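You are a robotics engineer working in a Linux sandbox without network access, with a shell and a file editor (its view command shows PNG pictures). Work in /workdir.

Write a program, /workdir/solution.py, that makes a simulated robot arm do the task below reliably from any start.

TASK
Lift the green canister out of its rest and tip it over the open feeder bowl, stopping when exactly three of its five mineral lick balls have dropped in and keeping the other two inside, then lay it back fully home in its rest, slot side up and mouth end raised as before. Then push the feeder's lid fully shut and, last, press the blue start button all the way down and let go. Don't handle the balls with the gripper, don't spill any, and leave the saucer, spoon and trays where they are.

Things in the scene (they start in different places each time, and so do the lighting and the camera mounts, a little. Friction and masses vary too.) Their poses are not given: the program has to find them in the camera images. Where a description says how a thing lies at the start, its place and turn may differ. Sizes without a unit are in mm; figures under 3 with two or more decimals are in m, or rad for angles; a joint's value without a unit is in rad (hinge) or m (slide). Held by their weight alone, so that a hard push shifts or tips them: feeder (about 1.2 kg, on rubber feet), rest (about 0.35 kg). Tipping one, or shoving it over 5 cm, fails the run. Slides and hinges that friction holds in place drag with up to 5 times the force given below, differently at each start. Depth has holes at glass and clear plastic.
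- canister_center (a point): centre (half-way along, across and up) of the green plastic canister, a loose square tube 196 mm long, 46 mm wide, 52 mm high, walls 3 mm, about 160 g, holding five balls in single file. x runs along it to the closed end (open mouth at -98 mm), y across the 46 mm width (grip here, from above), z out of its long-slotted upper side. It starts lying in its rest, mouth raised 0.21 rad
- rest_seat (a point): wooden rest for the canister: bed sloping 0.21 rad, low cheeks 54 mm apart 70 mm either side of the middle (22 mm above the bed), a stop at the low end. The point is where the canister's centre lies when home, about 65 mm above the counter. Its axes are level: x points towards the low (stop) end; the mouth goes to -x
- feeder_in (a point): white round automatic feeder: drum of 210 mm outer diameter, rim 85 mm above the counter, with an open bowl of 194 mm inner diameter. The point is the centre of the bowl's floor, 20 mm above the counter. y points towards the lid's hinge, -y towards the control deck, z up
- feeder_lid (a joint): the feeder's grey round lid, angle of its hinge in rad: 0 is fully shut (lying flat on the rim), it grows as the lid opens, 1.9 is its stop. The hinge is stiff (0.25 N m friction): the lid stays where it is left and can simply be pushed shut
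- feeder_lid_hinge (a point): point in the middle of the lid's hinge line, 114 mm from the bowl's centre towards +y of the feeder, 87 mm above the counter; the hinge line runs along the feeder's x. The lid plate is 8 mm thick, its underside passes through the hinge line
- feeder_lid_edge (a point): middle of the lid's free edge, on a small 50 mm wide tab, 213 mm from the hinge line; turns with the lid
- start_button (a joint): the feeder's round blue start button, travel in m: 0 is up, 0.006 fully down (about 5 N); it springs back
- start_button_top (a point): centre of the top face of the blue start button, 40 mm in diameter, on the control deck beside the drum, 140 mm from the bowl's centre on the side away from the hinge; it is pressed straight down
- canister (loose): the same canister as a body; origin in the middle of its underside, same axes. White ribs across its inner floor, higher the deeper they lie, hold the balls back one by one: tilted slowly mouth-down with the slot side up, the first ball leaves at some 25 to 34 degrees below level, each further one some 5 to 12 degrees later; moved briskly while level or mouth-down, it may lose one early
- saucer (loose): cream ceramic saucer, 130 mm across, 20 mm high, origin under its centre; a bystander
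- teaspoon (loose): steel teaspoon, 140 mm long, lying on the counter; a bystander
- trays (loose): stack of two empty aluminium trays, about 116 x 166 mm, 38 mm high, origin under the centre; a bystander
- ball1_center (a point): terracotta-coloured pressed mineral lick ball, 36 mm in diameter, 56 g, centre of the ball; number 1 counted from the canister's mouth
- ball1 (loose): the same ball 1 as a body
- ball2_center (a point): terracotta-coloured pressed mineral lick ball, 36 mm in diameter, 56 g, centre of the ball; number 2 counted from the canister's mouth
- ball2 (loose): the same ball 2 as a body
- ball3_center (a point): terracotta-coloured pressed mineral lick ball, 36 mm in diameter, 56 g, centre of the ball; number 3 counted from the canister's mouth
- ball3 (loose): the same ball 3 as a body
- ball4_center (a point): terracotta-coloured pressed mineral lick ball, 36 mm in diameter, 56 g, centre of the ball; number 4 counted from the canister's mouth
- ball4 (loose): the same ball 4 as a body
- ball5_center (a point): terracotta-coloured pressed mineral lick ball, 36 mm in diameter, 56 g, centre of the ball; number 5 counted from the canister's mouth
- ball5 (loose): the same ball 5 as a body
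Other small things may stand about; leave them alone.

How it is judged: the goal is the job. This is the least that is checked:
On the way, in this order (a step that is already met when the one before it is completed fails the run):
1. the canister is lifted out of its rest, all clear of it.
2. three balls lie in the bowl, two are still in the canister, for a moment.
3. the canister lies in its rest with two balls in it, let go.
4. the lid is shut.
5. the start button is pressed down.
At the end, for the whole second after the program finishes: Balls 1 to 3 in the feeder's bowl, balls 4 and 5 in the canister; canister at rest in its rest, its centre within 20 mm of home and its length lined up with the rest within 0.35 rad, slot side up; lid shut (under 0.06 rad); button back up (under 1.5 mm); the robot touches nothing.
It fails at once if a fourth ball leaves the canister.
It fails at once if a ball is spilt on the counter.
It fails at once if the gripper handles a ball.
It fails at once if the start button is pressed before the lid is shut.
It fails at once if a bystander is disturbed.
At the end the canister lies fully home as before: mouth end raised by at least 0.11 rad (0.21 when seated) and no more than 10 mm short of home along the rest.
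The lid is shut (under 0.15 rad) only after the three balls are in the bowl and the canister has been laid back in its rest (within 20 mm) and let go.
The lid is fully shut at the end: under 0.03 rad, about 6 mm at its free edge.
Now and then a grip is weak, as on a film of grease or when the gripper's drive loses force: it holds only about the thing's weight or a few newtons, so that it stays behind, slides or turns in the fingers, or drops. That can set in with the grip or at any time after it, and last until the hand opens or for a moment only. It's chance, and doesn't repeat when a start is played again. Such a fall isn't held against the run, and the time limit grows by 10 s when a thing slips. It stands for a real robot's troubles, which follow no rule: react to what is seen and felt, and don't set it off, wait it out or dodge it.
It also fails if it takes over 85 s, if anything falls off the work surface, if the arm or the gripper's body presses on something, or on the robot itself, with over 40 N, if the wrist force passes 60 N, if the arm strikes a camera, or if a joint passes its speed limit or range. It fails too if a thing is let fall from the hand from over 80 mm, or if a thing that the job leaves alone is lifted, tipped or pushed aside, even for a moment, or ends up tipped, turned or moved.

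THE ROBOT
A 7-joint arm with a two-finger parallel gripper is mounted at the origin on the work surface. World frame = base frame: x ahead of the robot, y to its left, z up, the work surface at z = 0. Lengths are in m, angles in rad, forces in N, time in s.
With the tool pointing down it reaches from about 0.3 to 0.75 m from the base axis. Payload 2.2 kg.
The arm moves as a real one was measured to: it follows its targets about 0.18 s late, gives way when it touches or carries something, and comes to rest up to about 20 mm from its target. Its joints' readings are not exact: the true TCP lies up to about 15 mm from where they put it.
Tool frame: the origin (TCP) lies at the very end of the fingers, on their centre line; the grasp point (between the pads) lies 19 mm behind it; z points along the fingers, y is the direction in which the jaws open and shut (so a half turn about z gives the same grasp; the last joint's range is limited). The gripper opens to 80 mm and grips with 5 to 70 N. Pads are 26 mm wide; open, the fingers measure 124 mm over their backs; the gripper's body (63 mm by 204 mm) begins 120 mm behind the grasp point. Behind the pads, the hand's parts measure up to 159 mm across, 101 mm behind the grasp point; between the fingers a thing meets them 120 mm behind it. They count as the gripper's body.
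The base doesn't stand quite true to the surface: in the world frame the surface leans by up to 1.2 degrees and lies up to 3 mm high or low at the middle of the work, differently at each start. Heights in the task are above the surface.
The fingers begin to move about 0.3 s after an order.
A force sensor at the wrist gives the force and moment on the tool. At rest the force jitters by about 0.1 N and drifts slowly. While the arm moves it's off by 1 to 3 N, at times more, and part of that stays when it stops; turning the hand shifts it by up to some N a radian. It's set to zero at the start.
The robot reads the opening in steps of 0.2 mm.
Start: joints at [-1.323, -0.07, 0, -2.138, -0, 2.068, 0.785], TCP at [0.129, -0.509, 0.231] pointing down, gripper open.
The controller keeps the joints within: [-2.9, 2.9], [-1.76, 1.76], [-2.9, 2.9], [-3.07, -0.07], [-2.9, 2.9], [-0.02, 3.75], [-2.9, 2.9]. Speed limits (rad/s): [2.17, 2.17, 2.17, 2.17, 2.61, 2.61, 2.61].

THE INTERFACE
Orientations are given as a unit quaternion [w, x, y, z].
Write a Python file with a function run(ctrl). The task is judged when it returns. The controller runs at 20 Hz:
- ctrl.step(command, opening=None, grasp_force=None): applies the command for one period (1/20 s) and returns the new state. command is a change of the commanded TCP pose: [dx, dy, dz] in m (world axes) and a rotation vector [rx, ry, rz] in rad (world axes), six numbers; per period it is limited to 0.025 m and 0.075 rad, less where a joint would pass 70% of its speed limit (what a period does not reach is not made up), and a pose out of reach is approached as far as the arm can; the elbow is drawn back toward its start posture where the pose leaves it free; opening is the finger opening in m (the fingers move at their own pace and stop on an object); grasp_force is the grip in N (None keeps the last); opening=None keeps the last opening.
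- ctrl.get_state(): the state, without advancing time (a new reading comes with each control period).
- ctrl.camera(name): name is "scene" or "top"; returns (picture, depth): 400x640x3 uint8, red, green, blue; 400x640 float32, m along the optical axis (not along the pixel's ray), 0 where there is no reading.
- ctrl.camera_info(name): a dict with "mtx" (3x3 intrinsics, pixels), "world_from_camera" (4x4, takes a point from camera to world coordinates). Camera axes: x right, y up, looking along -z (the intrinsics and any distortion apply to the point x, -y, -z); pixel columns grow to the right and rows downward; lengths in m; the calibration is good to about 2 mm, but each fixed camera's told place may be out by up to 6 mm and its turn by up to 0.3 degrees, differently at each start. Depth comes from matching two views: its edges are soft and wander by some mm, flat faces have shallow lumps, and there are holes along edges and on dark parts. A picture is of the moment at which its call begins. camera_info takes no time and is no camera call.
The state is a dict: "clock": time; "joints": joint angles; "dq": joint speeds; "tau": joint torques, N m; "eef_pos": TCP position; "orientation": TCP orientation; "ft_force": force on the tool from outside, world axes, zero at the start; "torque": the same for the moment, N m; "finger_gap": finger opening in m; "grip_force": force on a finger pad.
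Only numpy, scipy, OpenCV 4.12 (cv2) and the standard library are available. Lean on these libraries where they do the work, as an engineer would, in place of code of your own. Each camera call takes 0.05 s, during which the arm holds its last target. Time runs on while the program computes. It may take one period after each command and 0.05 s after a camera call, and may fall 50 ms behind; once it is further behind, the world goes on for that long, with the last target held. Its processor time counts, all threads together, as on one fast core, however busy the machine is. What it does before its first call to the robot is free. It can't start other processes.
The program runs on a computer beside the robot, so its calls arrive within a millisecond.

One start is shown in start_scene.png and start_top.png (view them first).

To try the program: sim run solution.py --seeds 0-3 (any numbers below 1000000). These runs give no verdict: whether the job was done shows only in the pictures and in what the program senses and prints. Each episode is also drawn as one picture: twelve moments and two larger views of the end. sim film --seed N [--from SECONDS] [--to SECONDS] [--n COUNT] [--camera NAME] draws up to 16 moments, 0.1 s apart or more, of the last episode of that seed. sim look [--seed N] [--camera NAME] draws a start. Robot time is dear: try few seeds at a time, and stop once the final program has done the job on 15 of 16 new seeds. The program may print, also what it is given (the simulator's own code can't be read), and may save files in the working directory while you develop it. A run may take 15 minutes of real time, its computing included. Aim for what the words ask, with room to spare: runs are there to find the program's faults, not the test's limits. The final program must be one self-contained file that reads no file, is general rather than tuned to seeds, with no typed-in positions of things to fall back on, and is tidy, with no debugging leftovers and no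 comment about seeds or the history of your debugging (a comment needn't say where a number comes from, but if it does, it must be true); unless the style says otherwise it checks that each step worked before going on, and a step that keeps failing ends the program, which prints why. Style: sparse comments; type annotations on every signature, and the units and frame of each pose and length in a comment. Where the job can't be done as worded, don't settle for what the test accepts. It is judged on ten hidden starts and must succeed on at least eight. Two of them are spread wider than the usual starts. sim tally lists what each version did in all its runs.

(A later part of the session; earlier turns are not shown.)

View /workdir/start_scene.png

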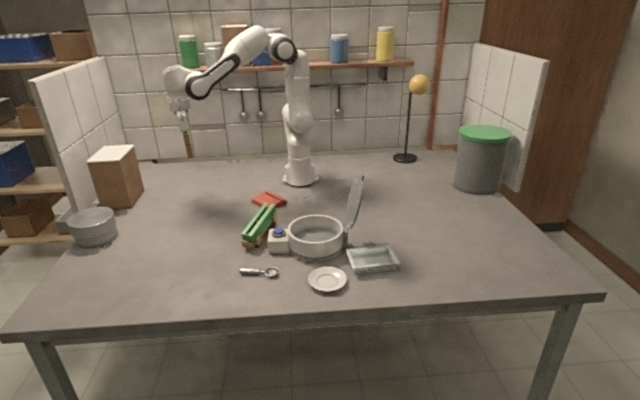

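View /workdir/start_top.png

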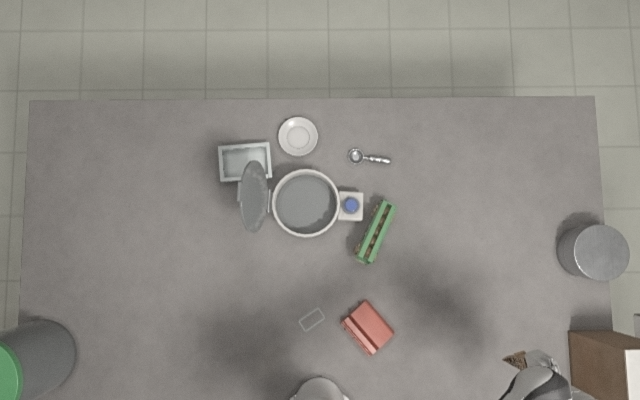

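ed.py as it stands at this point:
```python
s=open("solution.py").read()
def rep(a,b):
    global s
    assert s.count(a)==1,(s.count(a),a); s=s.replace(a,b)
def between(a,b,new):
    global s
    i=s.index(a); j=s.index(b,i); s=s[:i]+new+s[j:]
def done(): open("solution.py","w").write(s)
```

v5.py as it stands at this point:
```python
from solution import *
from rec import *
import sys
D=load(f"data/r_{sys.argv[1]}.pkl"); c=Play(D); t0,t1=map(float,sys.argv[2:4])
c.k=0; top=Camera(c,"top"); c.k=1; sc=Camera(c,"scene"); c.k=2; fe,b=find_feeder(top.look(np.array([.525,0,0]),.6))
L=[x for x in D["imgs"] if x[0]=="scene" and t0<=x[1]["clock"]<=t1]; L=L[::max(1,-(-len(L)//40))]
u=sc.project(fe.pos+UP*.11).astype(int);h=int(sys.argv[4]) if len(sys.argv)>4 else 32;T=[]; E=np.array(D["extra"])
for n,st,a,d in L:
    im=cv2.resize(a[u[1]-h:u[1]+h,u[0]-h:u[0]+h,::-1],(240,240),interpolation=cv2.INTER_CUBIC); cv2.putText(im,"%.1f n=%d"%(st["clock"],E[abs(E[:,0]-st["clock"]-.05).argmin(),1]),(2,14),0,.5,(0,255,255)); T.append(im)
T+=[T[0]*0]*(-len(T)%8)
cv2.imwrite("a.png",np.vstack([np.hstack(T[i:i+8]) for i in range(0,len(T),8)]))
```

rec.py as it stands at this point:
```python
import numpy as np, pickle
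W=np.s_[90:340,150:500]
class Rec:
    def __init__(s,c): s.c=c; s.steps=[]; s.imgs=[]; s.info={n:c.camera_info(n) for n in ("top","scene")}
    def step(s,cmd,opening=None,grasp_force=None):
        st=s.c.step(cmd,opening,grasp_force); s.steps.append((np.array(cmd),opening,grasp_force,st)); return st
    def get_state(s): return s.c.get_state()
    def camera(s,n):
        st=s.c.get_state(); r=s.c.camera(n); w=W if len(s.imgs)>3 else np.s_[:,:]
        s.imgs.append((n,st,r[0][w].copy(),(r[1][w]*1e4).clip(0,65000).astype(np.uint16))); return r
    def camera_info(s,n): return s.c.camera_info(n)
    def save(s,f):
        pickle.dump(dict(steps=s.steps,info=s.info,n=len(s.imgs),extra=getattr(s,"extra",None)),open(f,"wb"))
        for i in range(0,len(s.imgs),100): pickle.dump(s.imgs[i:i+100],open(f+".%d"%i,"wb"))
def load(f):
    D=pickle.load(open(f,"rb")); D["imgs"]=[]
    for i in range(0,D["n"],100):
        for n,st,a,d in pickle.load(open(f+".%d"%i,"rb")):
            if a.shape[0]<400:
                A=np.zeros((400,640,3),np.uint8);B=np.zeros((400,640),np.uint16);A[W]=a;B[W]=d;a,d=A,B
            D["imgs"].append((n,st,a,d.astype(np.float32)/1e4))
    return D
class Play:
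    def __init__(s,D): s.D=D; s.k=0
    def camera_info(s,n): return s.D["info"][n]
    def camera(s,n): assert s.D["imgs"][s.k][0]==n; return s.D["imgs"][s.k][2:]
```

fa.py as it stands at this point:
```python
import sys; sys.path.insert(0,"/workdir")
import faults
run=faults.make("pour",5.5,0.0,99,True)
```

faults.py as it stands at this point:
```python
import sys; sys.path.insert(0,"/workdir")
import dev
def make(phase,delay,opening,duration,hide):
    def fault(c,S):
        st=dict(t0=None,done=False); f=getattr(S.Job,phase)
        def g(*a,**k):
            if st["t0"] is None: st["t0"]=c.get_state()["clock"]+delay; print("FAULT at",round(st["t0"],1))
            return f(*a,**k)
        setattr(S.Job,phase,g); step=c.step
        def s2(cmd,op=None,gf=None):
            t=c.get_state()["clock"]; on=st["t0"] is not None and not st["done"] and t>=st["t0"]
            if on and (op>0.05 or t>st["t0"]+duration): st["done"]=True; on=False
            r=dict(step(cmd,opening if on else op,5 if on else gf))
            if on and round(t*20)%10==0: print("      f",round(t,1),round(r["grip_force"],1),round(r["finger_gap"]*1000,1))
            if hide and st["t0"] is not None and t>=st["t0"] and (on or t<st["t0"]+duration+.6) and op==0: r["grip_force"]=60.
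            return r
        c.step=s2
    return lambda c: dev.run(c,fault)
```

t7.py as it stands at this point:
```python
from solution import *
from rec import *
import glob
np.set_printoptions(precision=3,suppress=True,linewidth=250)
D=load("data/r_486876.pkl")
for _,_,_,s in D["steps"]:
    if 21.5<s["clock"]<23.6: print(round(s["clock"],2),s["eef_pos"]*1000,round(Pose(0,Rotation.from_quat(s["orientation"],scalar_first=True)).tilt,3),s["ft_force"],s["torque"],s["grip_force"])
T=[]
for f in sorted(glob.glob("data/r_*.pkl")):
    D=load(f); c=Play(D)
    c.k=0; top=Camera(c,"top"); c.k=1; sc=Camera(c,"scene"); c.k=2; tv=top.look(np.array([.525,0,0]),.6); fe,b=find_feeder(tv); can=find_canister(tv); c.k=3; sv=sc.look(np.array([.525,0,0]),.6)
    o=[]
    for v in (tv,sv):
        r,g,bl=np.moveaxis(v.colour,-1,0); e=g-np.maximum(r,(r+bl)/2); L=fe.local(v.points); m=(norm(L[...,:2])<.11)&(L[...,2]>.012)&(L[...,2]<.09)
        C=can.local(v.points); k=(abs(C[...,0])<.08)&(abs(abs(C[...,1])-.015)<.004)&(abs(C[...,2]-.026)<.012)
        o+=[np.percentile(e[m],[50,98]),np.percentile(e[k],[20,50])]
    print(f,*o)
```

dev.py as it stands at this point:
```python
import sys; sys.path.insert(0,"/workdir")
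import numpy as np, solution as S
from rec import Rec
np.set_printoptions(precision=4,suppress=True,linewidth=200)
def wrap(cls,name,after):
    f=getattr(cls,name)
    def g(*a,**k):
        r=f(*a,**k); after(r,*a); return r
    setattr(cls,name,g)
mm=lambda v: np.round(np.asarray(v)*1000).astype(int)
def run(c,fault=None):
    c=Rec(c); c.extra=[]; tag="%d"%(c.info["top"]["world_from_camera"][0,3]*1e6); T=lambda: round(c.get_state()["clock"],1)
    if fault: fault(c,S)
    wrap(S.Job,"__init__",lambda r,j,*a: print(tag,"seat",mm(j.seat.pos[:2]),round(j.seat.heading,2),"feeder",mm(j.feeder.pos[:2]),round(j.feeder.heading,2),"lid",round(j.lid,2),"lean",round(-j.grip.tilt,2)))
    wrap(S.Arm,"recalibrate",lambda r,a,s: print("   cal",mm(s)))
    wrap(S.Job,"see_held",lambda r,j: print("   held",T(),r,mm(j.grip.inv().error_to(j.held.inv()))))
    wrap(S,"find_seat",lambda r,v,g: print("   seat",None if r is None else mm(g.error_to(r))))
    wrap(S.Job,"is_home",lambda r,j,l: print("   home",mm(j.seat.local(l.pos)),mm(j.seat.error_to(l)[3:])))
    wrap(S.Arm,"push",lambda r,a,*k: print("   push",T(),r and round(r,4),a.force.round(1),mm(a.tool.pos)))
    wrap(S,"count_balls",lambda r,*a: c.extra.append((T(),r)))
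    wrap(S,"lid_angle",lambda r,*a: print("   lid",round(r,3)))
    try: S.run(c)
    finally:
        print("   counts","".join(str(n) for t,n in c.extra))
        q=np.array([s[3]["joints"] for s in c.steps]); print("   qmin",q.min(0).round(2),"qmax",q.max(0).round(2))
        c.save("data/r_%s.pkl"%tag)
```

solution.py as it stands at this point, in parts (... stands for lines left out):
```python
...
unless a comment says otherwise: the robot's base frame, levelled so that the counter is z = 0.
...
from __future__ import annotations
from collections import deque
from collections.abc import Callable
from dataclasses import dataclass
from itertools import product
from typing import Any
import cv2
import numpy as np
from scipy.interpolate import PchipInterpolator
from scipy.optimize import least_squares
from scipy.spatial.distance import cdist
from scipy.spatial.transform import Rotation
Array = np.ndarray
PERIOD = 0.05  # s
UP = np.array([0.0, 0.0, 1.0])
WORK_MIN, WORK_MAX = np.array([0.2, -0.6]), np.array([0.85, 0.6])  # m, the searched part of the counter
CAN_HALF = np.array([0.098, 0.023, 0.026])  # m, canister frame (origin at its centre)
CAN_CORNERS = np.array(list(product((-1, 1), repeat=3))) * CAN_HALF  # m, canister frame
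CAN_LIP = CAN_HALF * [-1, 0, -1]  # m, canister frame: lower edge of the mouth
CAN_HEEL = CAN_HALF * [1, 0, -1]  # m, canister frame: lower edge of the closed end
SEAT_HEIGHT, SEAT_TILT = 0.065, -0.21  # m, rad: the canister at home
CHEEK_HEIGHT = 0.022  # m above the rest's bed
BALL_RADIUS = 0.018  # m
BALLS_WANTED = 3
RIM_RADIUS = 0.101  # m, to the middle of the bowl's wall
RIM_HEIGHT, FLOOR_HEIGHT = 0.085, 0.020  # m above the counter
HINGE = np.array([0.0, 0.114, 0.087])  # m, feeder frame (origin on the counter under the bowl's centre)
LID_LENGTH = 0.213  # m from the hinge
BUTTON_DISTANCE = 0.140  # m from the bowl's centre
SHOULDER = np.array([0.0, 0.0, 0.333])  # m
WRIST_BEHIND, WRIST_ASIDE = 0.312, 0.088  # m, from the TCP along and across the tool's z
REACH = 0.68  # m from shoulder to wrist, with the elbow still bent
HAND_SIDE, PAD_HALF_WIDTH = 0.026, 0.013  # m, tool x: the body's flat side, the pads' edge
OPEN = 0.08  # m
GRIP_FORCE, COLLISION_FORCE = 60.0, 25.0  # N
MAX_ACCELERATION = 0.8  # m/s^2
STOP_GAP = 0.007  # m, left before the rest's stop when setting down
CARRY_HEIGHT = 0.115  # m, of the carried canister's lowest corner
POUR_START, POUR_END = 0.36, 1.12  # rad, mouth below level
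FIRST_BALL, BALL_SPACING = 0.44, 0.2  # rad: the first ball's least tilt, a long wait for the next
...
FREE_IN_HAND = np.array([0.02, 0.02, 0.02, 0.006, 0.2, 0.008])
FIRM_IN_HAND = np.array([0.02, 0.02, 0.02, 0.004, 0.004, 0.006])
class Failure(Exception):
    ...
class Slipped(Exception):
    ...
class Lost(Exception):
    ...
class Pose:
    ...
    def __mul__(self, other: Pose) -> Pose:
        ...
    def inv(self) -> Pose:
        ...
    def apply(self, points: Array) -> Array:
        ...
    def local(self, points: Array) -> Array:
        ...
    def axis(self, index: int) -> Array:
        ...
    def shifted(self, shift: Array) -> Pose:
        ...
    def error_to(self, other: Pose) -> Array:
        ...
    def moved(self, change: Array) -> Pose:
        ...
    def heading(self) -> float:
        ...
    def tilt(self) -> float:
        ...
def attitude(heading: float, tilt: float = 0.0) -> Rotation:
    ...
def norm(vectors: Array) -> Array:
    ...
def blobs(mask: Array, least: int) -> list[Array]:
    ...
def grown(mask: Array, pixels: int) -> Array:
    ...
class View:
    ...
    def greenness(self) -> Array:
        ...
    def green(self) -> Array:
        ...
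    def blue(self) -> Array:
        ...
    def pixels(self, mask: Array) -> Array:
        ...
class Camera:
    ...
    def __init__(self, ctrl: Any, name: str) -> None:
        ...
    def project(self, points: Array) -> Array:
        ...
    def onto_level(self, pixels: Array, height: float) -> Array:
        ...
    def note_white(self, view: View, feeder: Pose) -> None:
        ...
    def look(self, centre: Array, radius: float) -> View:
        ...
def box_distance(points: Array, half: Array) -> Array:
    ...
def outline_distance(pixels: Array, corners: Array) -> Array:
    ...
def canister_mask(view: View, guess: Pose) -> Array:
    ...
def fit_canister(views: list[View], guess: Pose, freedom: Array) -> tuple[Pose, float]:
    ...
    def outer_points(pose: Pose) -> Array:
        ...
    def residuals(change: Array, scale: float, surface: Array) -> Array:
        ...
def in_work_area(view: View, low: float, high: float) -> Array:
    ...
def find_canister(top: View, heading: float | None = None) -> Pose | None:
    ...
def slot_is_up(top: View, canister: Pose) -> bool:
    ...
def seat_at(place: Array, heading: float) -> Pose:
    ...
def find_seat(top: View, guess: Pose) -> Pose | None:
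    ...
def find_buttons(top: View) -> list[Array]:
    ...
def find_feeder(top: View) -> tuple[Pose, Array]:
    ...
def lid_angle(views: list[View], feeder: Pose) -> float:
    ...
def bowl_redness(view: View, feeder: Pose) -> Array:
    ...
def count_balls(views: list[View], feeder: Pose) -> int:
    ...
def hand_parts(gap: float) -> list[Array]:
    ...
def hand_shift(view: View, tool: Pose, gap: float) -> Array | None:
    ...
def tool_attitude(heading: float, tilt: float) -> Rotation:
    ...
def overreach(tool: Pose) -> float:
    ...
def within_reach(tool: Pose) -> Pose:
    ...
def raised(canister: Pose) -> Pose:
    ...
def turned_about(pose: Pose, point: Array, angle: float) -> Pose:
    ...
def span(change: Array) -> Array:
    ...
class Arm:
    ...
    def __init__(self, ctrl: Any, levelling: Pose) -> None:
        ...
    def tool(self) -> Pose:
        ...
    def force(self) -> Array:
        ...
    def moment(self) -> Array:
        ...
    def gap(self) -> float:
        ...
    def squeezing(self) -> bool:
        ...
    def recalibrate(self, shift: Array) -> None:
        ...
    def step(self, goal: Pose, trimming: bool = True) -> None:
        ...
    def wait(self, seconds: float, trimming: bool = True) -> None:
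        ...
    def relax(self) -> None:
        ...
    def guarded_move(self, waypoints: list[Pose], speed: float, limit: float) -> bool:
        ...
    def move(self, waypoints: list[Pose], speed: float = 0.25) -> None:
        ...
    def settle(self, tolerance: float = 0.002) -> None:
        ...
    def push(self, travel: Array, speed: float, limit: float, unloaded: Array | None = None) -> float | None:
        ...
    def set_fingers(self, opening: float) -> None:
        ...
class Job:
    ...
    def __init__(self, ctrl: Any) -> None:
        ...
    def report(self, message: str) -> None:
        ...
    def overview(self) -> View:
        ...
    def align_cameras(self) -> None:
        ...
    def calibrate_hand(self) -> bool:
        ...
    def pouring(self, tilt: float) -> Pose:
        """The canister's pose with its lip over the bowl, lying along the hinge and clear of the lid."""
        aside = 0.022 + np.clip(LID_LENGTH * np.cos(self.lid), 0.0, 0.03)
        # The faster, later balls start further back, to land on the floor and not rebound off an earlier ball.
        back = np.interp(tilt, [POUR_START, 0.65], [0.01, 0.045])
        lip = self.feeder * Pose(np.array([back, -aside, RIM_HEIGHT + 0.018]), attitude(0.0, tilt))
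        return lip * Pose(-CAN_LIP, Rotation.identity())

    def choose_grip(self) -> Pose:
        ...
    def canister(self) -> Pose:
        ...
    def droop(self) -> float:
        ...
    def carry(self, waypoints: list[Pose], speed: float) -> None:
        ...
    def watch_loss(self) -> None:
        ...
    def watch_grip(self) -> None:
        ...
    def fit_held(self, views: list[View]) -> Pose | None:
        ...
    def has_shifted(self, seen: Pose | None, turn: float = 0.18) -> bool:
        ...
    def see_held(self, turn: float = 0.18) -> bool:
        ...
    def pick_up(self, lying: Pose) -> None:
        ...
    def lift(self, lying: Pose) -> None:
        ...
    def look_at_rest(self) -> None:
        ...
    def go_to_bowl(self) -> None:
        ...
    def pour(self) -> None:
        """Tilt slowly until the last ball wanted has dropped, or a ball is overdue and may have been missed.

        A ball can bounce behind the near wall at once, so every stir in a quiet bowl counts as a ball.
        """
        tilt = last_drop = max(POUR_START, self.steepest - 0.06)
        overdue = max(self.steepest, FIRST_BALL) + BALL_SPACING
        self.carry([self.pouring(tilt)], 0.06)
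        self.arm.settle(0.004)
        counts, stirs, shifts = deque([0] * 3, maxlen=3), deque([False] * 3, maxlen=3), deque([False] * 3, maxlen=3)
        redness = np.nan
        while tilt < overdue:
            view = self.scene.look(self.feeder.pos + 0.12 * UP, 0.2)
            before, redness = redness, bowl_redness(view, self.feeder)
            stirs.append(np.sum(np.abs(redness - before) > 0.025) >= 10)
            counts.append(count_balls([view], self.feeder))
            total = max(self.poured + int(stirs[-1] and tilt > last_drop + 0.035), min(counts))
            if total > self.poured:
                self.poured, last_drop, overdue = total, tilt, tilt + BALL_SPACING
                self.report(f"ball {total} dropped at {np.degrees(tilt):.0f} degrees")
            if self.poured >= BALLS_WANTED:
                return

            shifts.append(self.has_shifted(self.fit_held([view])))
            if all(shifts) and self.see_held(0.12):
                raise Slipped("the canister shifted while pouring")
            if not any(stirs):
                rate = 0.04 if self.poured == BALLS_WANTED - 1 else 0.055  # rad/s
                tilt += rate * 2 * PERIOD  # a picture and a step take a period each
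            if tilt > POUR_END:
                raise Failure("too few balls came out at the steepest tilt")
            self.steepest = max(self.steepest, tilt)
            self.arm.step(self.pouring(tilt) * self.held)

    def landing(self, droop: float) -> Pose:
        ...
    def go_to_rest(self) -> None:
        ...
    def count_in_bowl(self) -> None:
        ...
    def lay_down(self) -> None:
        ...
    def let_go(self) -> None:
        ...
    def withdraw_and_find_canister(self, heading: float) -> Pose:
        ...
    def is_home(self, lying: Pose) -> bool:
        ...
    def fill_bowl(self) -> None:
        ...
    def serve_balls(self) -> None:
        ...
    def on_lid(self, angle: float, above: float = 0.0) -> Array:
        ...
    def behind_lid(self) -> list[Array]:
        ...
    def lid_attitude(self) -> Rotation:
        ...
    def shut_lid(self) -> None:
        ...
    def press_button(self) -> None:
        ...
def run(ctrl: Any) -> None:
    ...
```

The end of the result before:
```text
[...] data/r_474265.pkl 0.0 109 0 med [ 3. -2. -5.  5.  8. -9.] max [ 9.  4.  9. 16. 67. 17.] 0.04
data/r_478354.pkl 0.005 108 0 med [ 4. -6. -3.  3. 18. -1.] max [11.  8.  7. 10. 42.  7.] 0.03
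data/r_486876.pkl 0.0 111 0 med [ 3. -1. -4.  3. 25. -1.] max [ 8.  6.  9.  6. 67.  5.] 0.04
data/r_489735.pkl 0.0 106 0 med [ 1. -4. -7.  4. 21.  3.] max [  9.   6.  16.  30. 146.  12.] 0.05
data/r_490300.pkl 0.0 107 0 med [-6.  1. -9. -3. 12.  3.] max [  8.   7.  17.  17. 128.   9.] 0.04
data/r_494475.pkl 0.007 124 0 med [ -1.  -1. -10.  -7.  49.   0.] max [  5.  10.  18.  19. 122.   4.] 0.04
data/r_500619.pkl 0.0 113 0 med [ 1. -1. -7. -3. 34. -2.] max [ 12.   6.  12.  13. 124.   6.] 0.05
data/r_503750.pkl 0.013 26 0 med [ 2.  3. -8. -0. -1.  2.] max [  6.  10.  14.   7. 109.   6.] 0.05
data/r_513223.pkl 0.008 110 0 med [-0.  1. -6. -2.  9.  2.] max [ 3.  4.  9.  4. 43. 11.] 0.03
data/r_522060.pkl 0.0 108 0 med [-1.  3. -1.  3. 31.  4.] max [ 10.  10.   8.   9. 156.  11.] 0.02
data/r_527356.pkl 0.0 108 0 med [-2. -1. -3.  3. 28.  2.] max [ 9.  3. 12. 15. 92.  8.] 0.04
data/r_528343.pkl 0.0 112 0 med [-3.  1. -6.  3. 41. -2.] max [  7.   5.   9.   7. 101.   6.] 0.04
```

```bash
cd /workdir; python3 - <<'E'
from ed import *
rep("""            if all(shifts) and self.see_held(0.12):
                raise Slipped("the canister shifted while pouring")
""","""            if all(shifts):
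                if self.see_held():
                    raise Slipped("the canister shifted while pouring")
                shifts.append(False)
""")
done()
E
sed -i 's/if on and round(t\*20)%10==0/if on and round(t*20)%20<2/' faults.py
mk(){ printf 'import sys; sys.path.insert(0,"/workdir")\nimport faults\nrun=faults.make(%s)\n' "$2" > $1.py; }
mk fc '"pour",7.5,0.0455,99,True'
F='grep -v -e "   lid" -e printed -e counts'
(sim run fa.py --seeds 16 | eval $F | grep -v "  f "; sim run dev.py --seeds 17 | eval $F; sim run fc.py --seeds 6 | eval $F)
```

```text
seed 16: ran (28.81 s, 0.11 s of it while the program computed)
  peaks (forces smoothed over 0.04 s; joint_speed as a share of its limit): {'wrist_N': 5.8, 'joint_speed': 0.64}
       cal [-10   1   1]
       held 7.5 False [ 4 -8 -2 -2  0 -3]
       home [0 0 0] [0 0 0]
      7.4 s  canister lifted
       seat [  1  -2   0   0   0 -13]
       held 10.8 False [-2  4  6 -3  1 -2]
    FAULT at 16.4
     15.1 s  ball 1 dropped at 32 degrees
     18.3 s  ball 2 dropped at 40 degrees
     23.0 s  ball 3 dropped at 49 degrees
     27.1 s  5 balls in the bowl
    Stopped: too many balls dropped.
       qmin [-1.32 -0.14 -0.18 -2.24 -0.73  1.41  0.61] qmax [ 0.48  0.96  0.39 -0.93  0.13  2.85  1.82]
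seed 16 drawn, picture: /workdir/pics/film_32_16.png
1 run
seed 17: stopped at 27.31 s: the program stopped with an error, or used up its computing time (27.31 s, 0.06 s of it while the program computed)
  peaks (forces smoothed over 0.04 s; joint_speed as a share of its limit): {'wrist_N': 5.69, 'joint_speed': 0.52}
    Traceback (most recent call last):
      File "/workdir/dev.py", line 22, in run
        try: S.run(c)
             ~~~~~^^^
      File "/workdir/solution.py", line 1008, in run
        job.serve_balls()
        ~~~~~~~~~~~~~~~^^
      File "/workdir/solution.py", line 931, in serve_balls
        self.lay_down()
        ~~~~~~~~~~~~~^^
      File "/workdir/solution.py", line 852, in lay_down
        self.see_held(0.07)
        ~~~~~~~~~~~~~^^^^^^
      File "/workdir/dev.py", line 8, in g
        r=f(*a,**k); after(r,*a); return r
                     ~~~~~^^^^^^
    TypeError: run.<locals>.<lambda>() takes 2 positional arguments but 3 were given
       cal [-11  10   1]
       held 8.0 False [ 4 -6  0 -2 -1 -9]
       home [0 0 0] [0 0 0]
      7.9 s  canister lifted
       seat [-1  1  0  0  0 13]
       held 11.1 False [ -4  -8   4  -2  -1 -13]
     15.9 s  ball 1 dropped at 32 degrees
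     19.1 s  ball 2 dropped at 41 degrees
     23.0 s  ball 3 dropped at 48 degrees
     26.9 s  3 balls in the bowl
       qmin [-1.32 -0.14 -0.09 -2.24 -0.2   1.47  0.09] qmax [ 0.14  0.78  0.34 -1.11  0.03  2.9   1.13]
seed 17 drawn, picture: /workdir/pics/film_33_17.png
1 run
seed 6: stopped at 30.95 s: the program stopped with an error, or used up its computing time (30.95 s)
  peaks (forces smoothed over 0.04 s; joint_speed as a share of its limit): {'wrist_N': 5.96, 'joint_speed': 0.61}
    Traceback (most recent call last):
      File "/workdir/faults.py", line 18, in <lambda>
        return lambda c: dev.run(c,fault)
                         ~~~~~~~^^^^^^^^^
      File "/workdir/dev.py", line 22, in run
        try: S.run(c)
             ~~~~~^^^
      File "/workdir/solution.py", line 1008, in run
        job.serve_balls()
        ~~~~~~~~~~~~~~~^^
      File "/workdir/solution.py", line 931, in serve_balls
        self.lay_down()
        ~~~~~~~~~~~~~^^
      File "/workdir/solution.py", line 852, in lay_down
        self.see_held(0.07)
        ~~~~~~~~~~~~~^^^^^^
      File "/workdir/dev.py", line 8, in g
        r=f(*a,**k); after(r,*a); return r
                     ~~~~~^^^^^^
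    TypeError: run.<locals>.<lambda>() takes 2 positional arguments but 3 were given
       cal [-3  3 -3]
       held 7.6 False [ 5 -3 -1 -3 -1 -9]
       home [0 0 0] [0 0 0]
      7.5 s  canister lifted
       seat [ 0  3  0  0  0 16]
       held 12.1 False [-7  2  5 -5 -2 -7]
    FAULT at 19.6
     16.5 s  ball 1 dropped at 32 degrees
     19.7 s  ball 2 dropped at 40 degrees
          f 20.1 5.0 45.7
          f 21.1 5.0 45.7
          f 22.1 5.0 45.7
          f 23.1 5.0 45.7
          f 24.1 5.0 45.7
          f 25.1 5.0 45.7
          f 26.0 5.0 45.7
          f 26.1 5.0 45.7
          f 27.0 5.0 45.7
          f 27.1 5.0 45.7
          f 28.0 5.0 45.7
          f 28.1 5.0 45.7
          f 29.0 5.0 45.7
          f 29.1 5.0 45.7
          f 30.0 5.0 45.7
          f 30.1 5.0 45.7
     30.6 s  3 balls in the bowl
       qmin [-1.32 -0.16 -0.22 -2.55 -0.97  1.43  0.06] qmax [ 0.38  0.96  0.24 -0.92  0.09  2.88  2.1 ]
seed 6 drawn, picture: /workdir/pics/film_34_6.png
1 run
```

```bash
cd /workdir; sed -i 's/"see_held",lambda r,j:/"see_held",lambda r,j,*a:/' dev.py; wc -l solution.py; grep -n "^def \|^class " solution.py | awk -F'[ (:]' '{print $3}' | sort | uniq -d; python3 v5.py 486876 22.2 23.2 36; python3 - <<'E'
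from solution import *
from rec import *
np.set_printoptions(precision=3,suppress=True,linewidth=250)
D=load("data/r_486876.pkl")
for _,_,_,s in D["steps"]:
    if 22.3<s["clock"]<24: print(round(s["clock"],2),s["eef_pos"]*1000,round(Pose(0,Rotation.from_quat(s["orientation"],scalar_first=True)).tilt,3),s["ft_force"],s["torque"],s["grip_force"])
E
sim film --seed 16 --from 22.6 --to 23.7 --n 12 --camera top;  sim run dev.py --seeds 16 | grep -v -e "   lid" -e printed
```

View /workdir/a.png

```text
1012 solution.py
22.4 [667.497 204.416 183.446] 0.579 [ 0.348 -0.005 -2.611] [0.122 1.551 0.   ] 4.999777525663376
22.5 [667.182 204.458 183.674] 0.583 [ 0.077  0.023 -2.695] [ 0.138  1.558 -0.001] 4.999775737524033
22.6 [666.87  204.484 183.889] 0.587 [ 0.394  0.397 -2.772] [ 0.149  1.57  -0.016] 4.999777749180794
22.7 [666.609 204.547 184.172] 0.591 [ 0.672  0.438 -2.082] [0.145 1.523 0.008] 4.999774843454361
22.8 [666.513 204.62  184.684] 0.596 [ 0.677  0.819 -1.816] [0.155 1.548 0.005] 4.999931305646896
22.9 [666.348 204.631 185.16 ] 0.6 [ 0.851  0.522 -1.777] [ 0.139  1.52  -0.021] 4.999893307685852
23.0 [666.125 204.745 185.78 ] 0.604 [ 0.306  0.371 -1.392] [0.126 1.5   0.004] 4.9999599158763885
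23.1 [665.803 204.852 186.334] 0.609 [ 0.859  0.412 -1.764] [0.133 1.528 0.017] 4.999957010149956
23.15 [665.563 204.889 186.47 ] 0.61 [ 0.687  0.9   -1.504] [0.142 1.521 0.003] 4.999964386224747
23.2 [665.266 204.884 186.487] 0.611 [ 0.6    0.494 -1.215] [ 0.13   1.477 -0.011] 5.000926181674004
23.25 [665.15  204.877 186.618] 0.611 [ 1.09   0.435 -1.069] [ 0.1    1.392 -0.012] 4.999973773956299
23.3 [665.211 204.886 186.931] 0.611 [ 1.048  0.148 -0.852] [0.13  1.302 0.06 ] 4.999963268637657
23.35 [665.107 204.941 186.969] 0.609 [ 0.444 -0.07  -1.392] [ 0.06   1.324 -0.034] 4.999938011169434
23.4 [664.925 205.447 187.026] 0.605 [ 2.346 -0.114 -1.733] [0.179 1.42  0.068] 4.999908730387688
23.45 [664.352 206.371 186.763] 0.597 [ 1.592 -0.357  0.383] [ 0.033  1.22  -0.023] 4.999834299087524
23.5 [663.351 207.275 186.342] 0.586 [ 1.035 -0.547 -1.325] [0.072 1.197 0.028] 4.999935328960419
23.55 [662.036 207.595 185.628] 0.572 [ 0.084 -0.102 -1.263] [0.127 1.328 0.034] 4.999971985816956
23.6 [660.806 207.461 185.15 ] 0.555 [ 1.29   0.337 -1.241] [0.136 1.278 0.047] 4.998807460069656
23.65 [659.756 207.011 185.246] 0.536 [ 0.905 -0.078 -0.55 ] [0.072 1.188 0.009] 4.999980702996254
23.7 [658.797 206.399 185.973] 0.516 [ 1.484 -0.532 -0.877] [0.062 1.145 0.004] 4.999995008111
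23.75 [657.769 205.654 187.232] 0.494 [-0.125  0.101 -1.243] [0.075 1.088 0.019] 5.000004842877388
23.8 [656.533 204.742 188.877] 0.47 [ 0.119  0.65  -0.626] [0.083 1.041 0.021] 5.000003054738045
23.85 [655.146 203.873 190.792] 0.445 [ 1.52   1.103 -0.492] [0.066 0.981 0.019] 4.999999701976776
23.9 [653.738 203.027 192.672] 0.419 [ 1.157  0.702 -0.066] [0.064 0.915 0.001] 4.999995008111
23.95 [652.409 202.277 194.339] 0.391 [0.806 0.637 0.002] [0.061 0.872 0.003] 5.0000059604644775
picture: /workdir/pics/part_4_16.png
seed 16: ran (51.1 s)
  peaks (forces smoothed over 0.04 s; joint_speed as a share of its limit): {'wrist_N': 15.82, 'joint_speed': 0.64}
    486876 seat [ 592 -156] -0.47 feeder [561 227] -0.06 lid 1.73 lean 0.25
       cal [-10   1   1]
       held 7.5 False [ 4 -8 -2 -2  0 -3]
       home [0 0 0] [0 0 0]
      7.4 s  canister lifted
       seat [  1  -2   0   0   0 -13]
       held 10.8 False [-2  4  6 -3  1 -2]
     15.4 s  ball 1 dropped at 31 degrees
     18.4 s  ball 2 dropped at 39 degrees
     22.1 s  ball 3 dropped at 46 degrees
     26.2 s  3 balls in the bowl
       held 26.6 False [ 4 -7 -2 -6  0 -7]
       push 28.1 0.0001 [0.1 0.4 0.4] [ 579 -152   74]
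       push 30.3 0.0001 [-0.5  0.1  1. ] [ 572 -153   53]
     32.0 s  canister laid down
       home [ 8 -3 -1] [ 6 11  2]
     35.0 s  canister home
       push 42.5 0.0228 [-3.6 -0.4 12.7] [554 165 103]
     43.4 s  lid shut
       cal [-3 -2  0]
       push 48.4 0.0067 [-4.8 -0.5 12. ] [559  89  84]
     49.8 s  button pressed, 7 mm of travel felt
       counts 000000000000000000000000000000000011111111111111111111111010110111111111111111111111111111111111111112333
       qmin [-1.32 -0.14 -0.15 -2.28 -0.57  1.36  0.61] qmax [ 0.58  0.96  0.39 -0.93  0.13  2.8   1.67]
seed 16 drawn, picture: /workdir/pics/film_35_16.png
1 run
```

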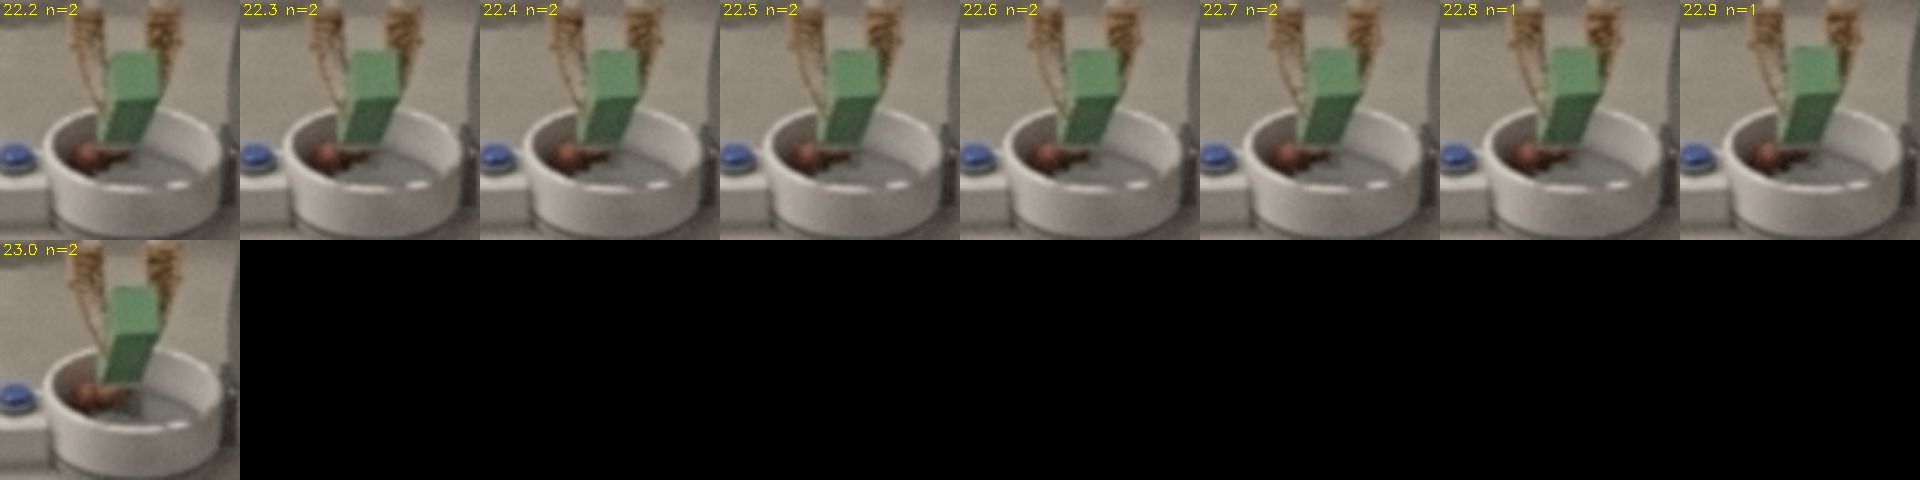

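```bash
cd /workdir; python3 - <<'E'
from ed import *
between("        # The faster, later balls","        return lip *",'''        # The faster, later balls start further back, to land on the floor and not rebound off an earlier ball.
        # The lip rises by as much as keeps the floor in the scene camera's view.
        steep = np.interp(tilt, [POUR_START, 0.65], [0.0, 1.0])
        place = np.array([0.01 + 0.03 * steep, -aside, RIM_HEIGHT + 0.018 + 0.012 * steep])  # m, feeder frame
        lip = self.feeder * Pose(place, attitude(0.0, tilt))
''')
done()
E
mk(){ printf 'import sys; sys.path.insert(0,"/workdir")\nimport faults\nrun=faults.make(%s)\n' "$2" > $1.py; }
mk fc '"go_to_rest",1.0,0.0459,99,True'; mk fd '"pour",5.0,0.0459,99,True'
F='grep -v -e "   lid" -e printed -e counts'
(sim run fc.py --seeds 18 | eval $F; sim run fd.py --seeds 19 | eval $F)
```

```text
seed 18: ran (35.9 s)
  peaks (forces smoothed over 0.04 s; joint_speed as a share of its limit): {'wrist_N': 5.7, 'joint_speed': 0.49}
       cal [ 1  9 -8]
       held 7.8 False [  6  -5   0  -3  -1 -10]
       home [0 0 0] [0 0 0]
      7.7 s  canister lifted
       seat [-2  2  0  0  0 -3]
       held 11.7 False [-3  4  3 -3 -4 -7]
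     16.0 s  ball 1 dropped at 31 degrees
     19.3 s  ball 2 dropped at 40 degrees
     23.1 s  ball 3 dropped at 47 degrees
    FAULT at 24.1
          f 25.0 1.5 45.9
          f 25.1 1.2 45.9
          f 26.0 0.0 45.9
          f 26.1 0.0 45.9
          f 27.0 0.0 45.9
          f 27.1 0.0 45.9
     27.6 s  3 balls in the bowl
       held 28.0 False [-3  4  3 -3 -4 -7]
          f 28.0 0.0 45.9
          f 28.1 0.0 45.9
          f 29.0 0.0 45.9
          f 29.1 0.0 45.9
          f 30.0 0.0 45.9
          f 30.1 0.0 45.9
       push 30.3 0.0008 [ 0.7 -0.6  3.1] [ 486 -260   50]
          f 31.0 1.3 45.9
          f 31.1 1.1 45.9
     31.4 s  canister laid down
    Stopped: the canister has rolled off its underside.
       qmin [-1.32 -0.1  -0.15 -2.25 -0.61  1.48  0.19] qmax [ 0.34  0.74  0.34 -1.34  0.1   2.74  1.78]
seed 18 drawn, picture: /workdir/pics/film_36_18.png
1 run
seed 19: stopped at 61.29 s: the arm or the gripper's body pressed on something with over 40 N (arm wrist2 on rest_c0) (61.29 s, 0.61 s of it while the program computed)
  peaks (forces smoothed over 0.04 s; joint_speed as a share of its limit): {'wrist_N': 7.76, 'joint_speed': 0.59}
       cal [ 4 11 -3]
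       held 7.2 False [ 5 -6 -3  0  1 -2]
       home [0 0 0] [0 0 0]
      7.0 s  canister lifted
       seat [-2  1  0  0  0 -5]
       held 10.3 False [ 0  4  4 -4 -1  1]
    FAULT at 15.3
     14.3 s  ball 1 dropped at 31 degrees
     14.8 s  ball 2 dropped at 31 degrees
          f 16.1 5.0 45.9
       held 17.5 True [ -27    3  108   -8 1345   -2]
     17.1 s  the canister shifted while pouring
          f 18.0 1.9 45.9
          f 18.1 2.1 45.9
          f 19.0 5.1 46.1
          f 19.1 5.1 46.1
          f 20.0 5.1 46.5
          f 20.1 5.1 46.5
          f 21.0 5.4 47.2
          f 21.1 5.4 47.2
          f 22.0 3.0 46.1
          f 22.1 2.7 46.1
          f 23.0 0.0 45.9
          f 23.1 0.0 45.9
          f 24.0 0.0 45.9
          f 24.1 0.0 45.9
          f 25.0 0.0 45.9
          f 25.1 0.0 45.9
          f 26.0 0.0 45.9
          f 26.1 0.0 45.9
          f 27.0 0.0 45.9
          f 27.1 0.0 45.9
          f 28.0 0.0 45.9
          f 28.1 0.0 45.9
          f 29.0 0.0 45.9
          f 29.1 0.0 45.9
          f 30.0 0.0 45.9
          f 30.1 0.0 45.9
          f 31.0 0.0 45.9
          f 31.1 0.0 45.9
          f 32.0 0.0 45.9
          f 32.1 0.0 45.9
          f 33.0 0.0 45.9
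          f 33.1 0.0 45.9
          f 34.0 0.0 45.9
          f 34.1 0.0 45.9
     35.0 s  1 balls in the bowl
       held 35.4 False [ -27    3  108   -8 1345   -2]
          f 36.0 0.0 45.9
          f 36.1 0.0 45.9
          f 37.0 0.0 45.9
          f 37.1 0.0 45.9
          f 38.0 0.0 45.9
          f 38.1 0.0 45.9
       push 39.0 None [-0.4 -0.1  0.2] [ 359 -123  126]
          f 39.0 0.0 45.9
          f 39.1 0.0 45.9
          f 40.0 0.0 45.9
          f 40.1 0.0 45.9
          f 41.0 0.0 45.9
          f 41.1 0.0 45.9
          f 42.0 0.0 45.9
          f 42.1 0.0 45.9
          f 43.0 0.0 45.9
          f 43.1 0.0 45.9
          f 44.0 0.0 45.9
          f 44.1 0.0 45.9
          f 45.0 0.0 45.9
          f 45.1 0.0 45.9
       push 45.9 None [0.3 0.3 0.2] [ 358 -124  131]
       held 46.1 False [ -27    3  108   -8 1345   -2]
          f 46.1 0.0 45.9
          f 47.0 0.0 45.9
          f 47.1 0.0 45.9
          f 48.0 0.0 45.9
          f 48.1 0.0 45.9
          f 49.0 0.0 45.9
          f 49.1 0.0 45.9
          f 50.0 0.0 45.9
          f 50.1 0.0 45.9
          f 51.0 0.0 45.9
          f 51.1 0.0 45.9
          f 52.0 0.0 45.9
          f 52.1 0.0 45.9
       push 53.0 None [ 0.6  0.3 -0.2] [364 -77 174]
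       held 53.1 False [ -27    3  108   -8 1345   -2]
          f 54.0 0.0 45.9
          f 54.1 0.0 45.9
          f 55.0 0.0 45.9
          f 55.1 0.0 45.9
          f 56.0 0.0 45.9
          f 56.1 0.0 45.9
          f 57.0 0.0 45.9
          f 57.1 0.0 45.9
          f 58.0 0.0 45.9
          f 58.1 0.0 45.9
          f 59.0 0.0 45.9
          f 59.1 0.0 45.9
          f 60.0 0.0 45.9
          f 60.1 0.0 45.9
       push 60.3 None [0.2 0.2 0. ] [ 359 -135  128]
     60.3 s  the canister does not go into its rest
       qmin [-1.32 -0.08 -0.28 -2.86 -2.43  0.17  0.36] qmax [ 0.83  1.76  1.23 -0.54  0.03  2.85  2.13]
seed 19 drawn, picture: /workdir/pics/film_37_19.png
1 run
```

View /workdir/pics/film_36_18.png

```bash
cd /workdir; ls -t data/*.pkl | head -2; f=$(ls -t data/*.pkl | head -1 | tr -dc 0-9); python3 v5.py $f 13.9 17.6 40
```

View /workdir/a.png

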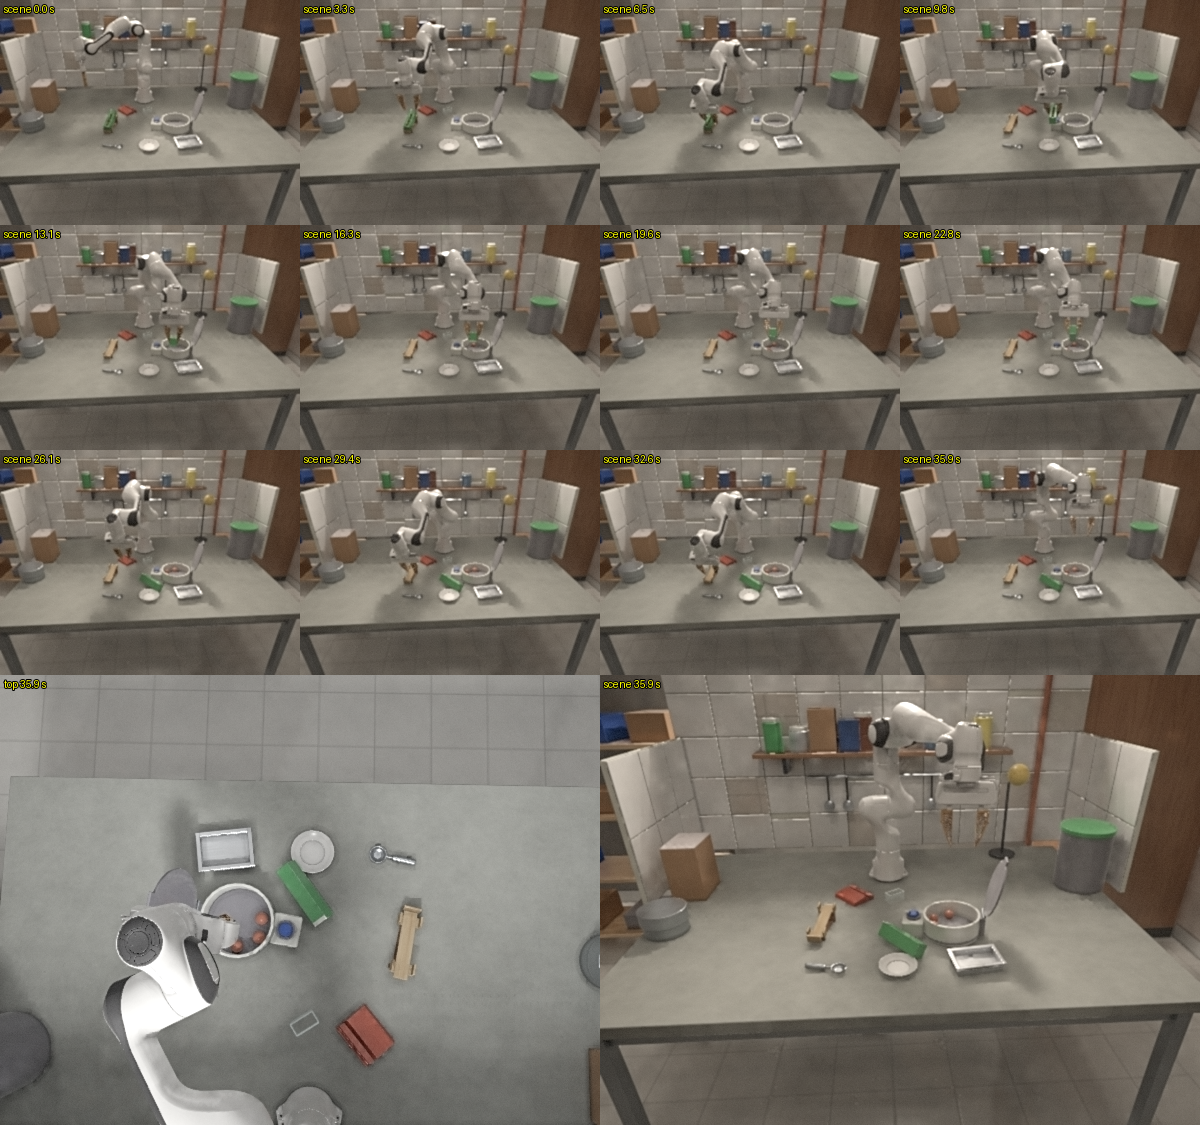

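```text
data/r_489803.pkl
data/r_469573.pkl
```

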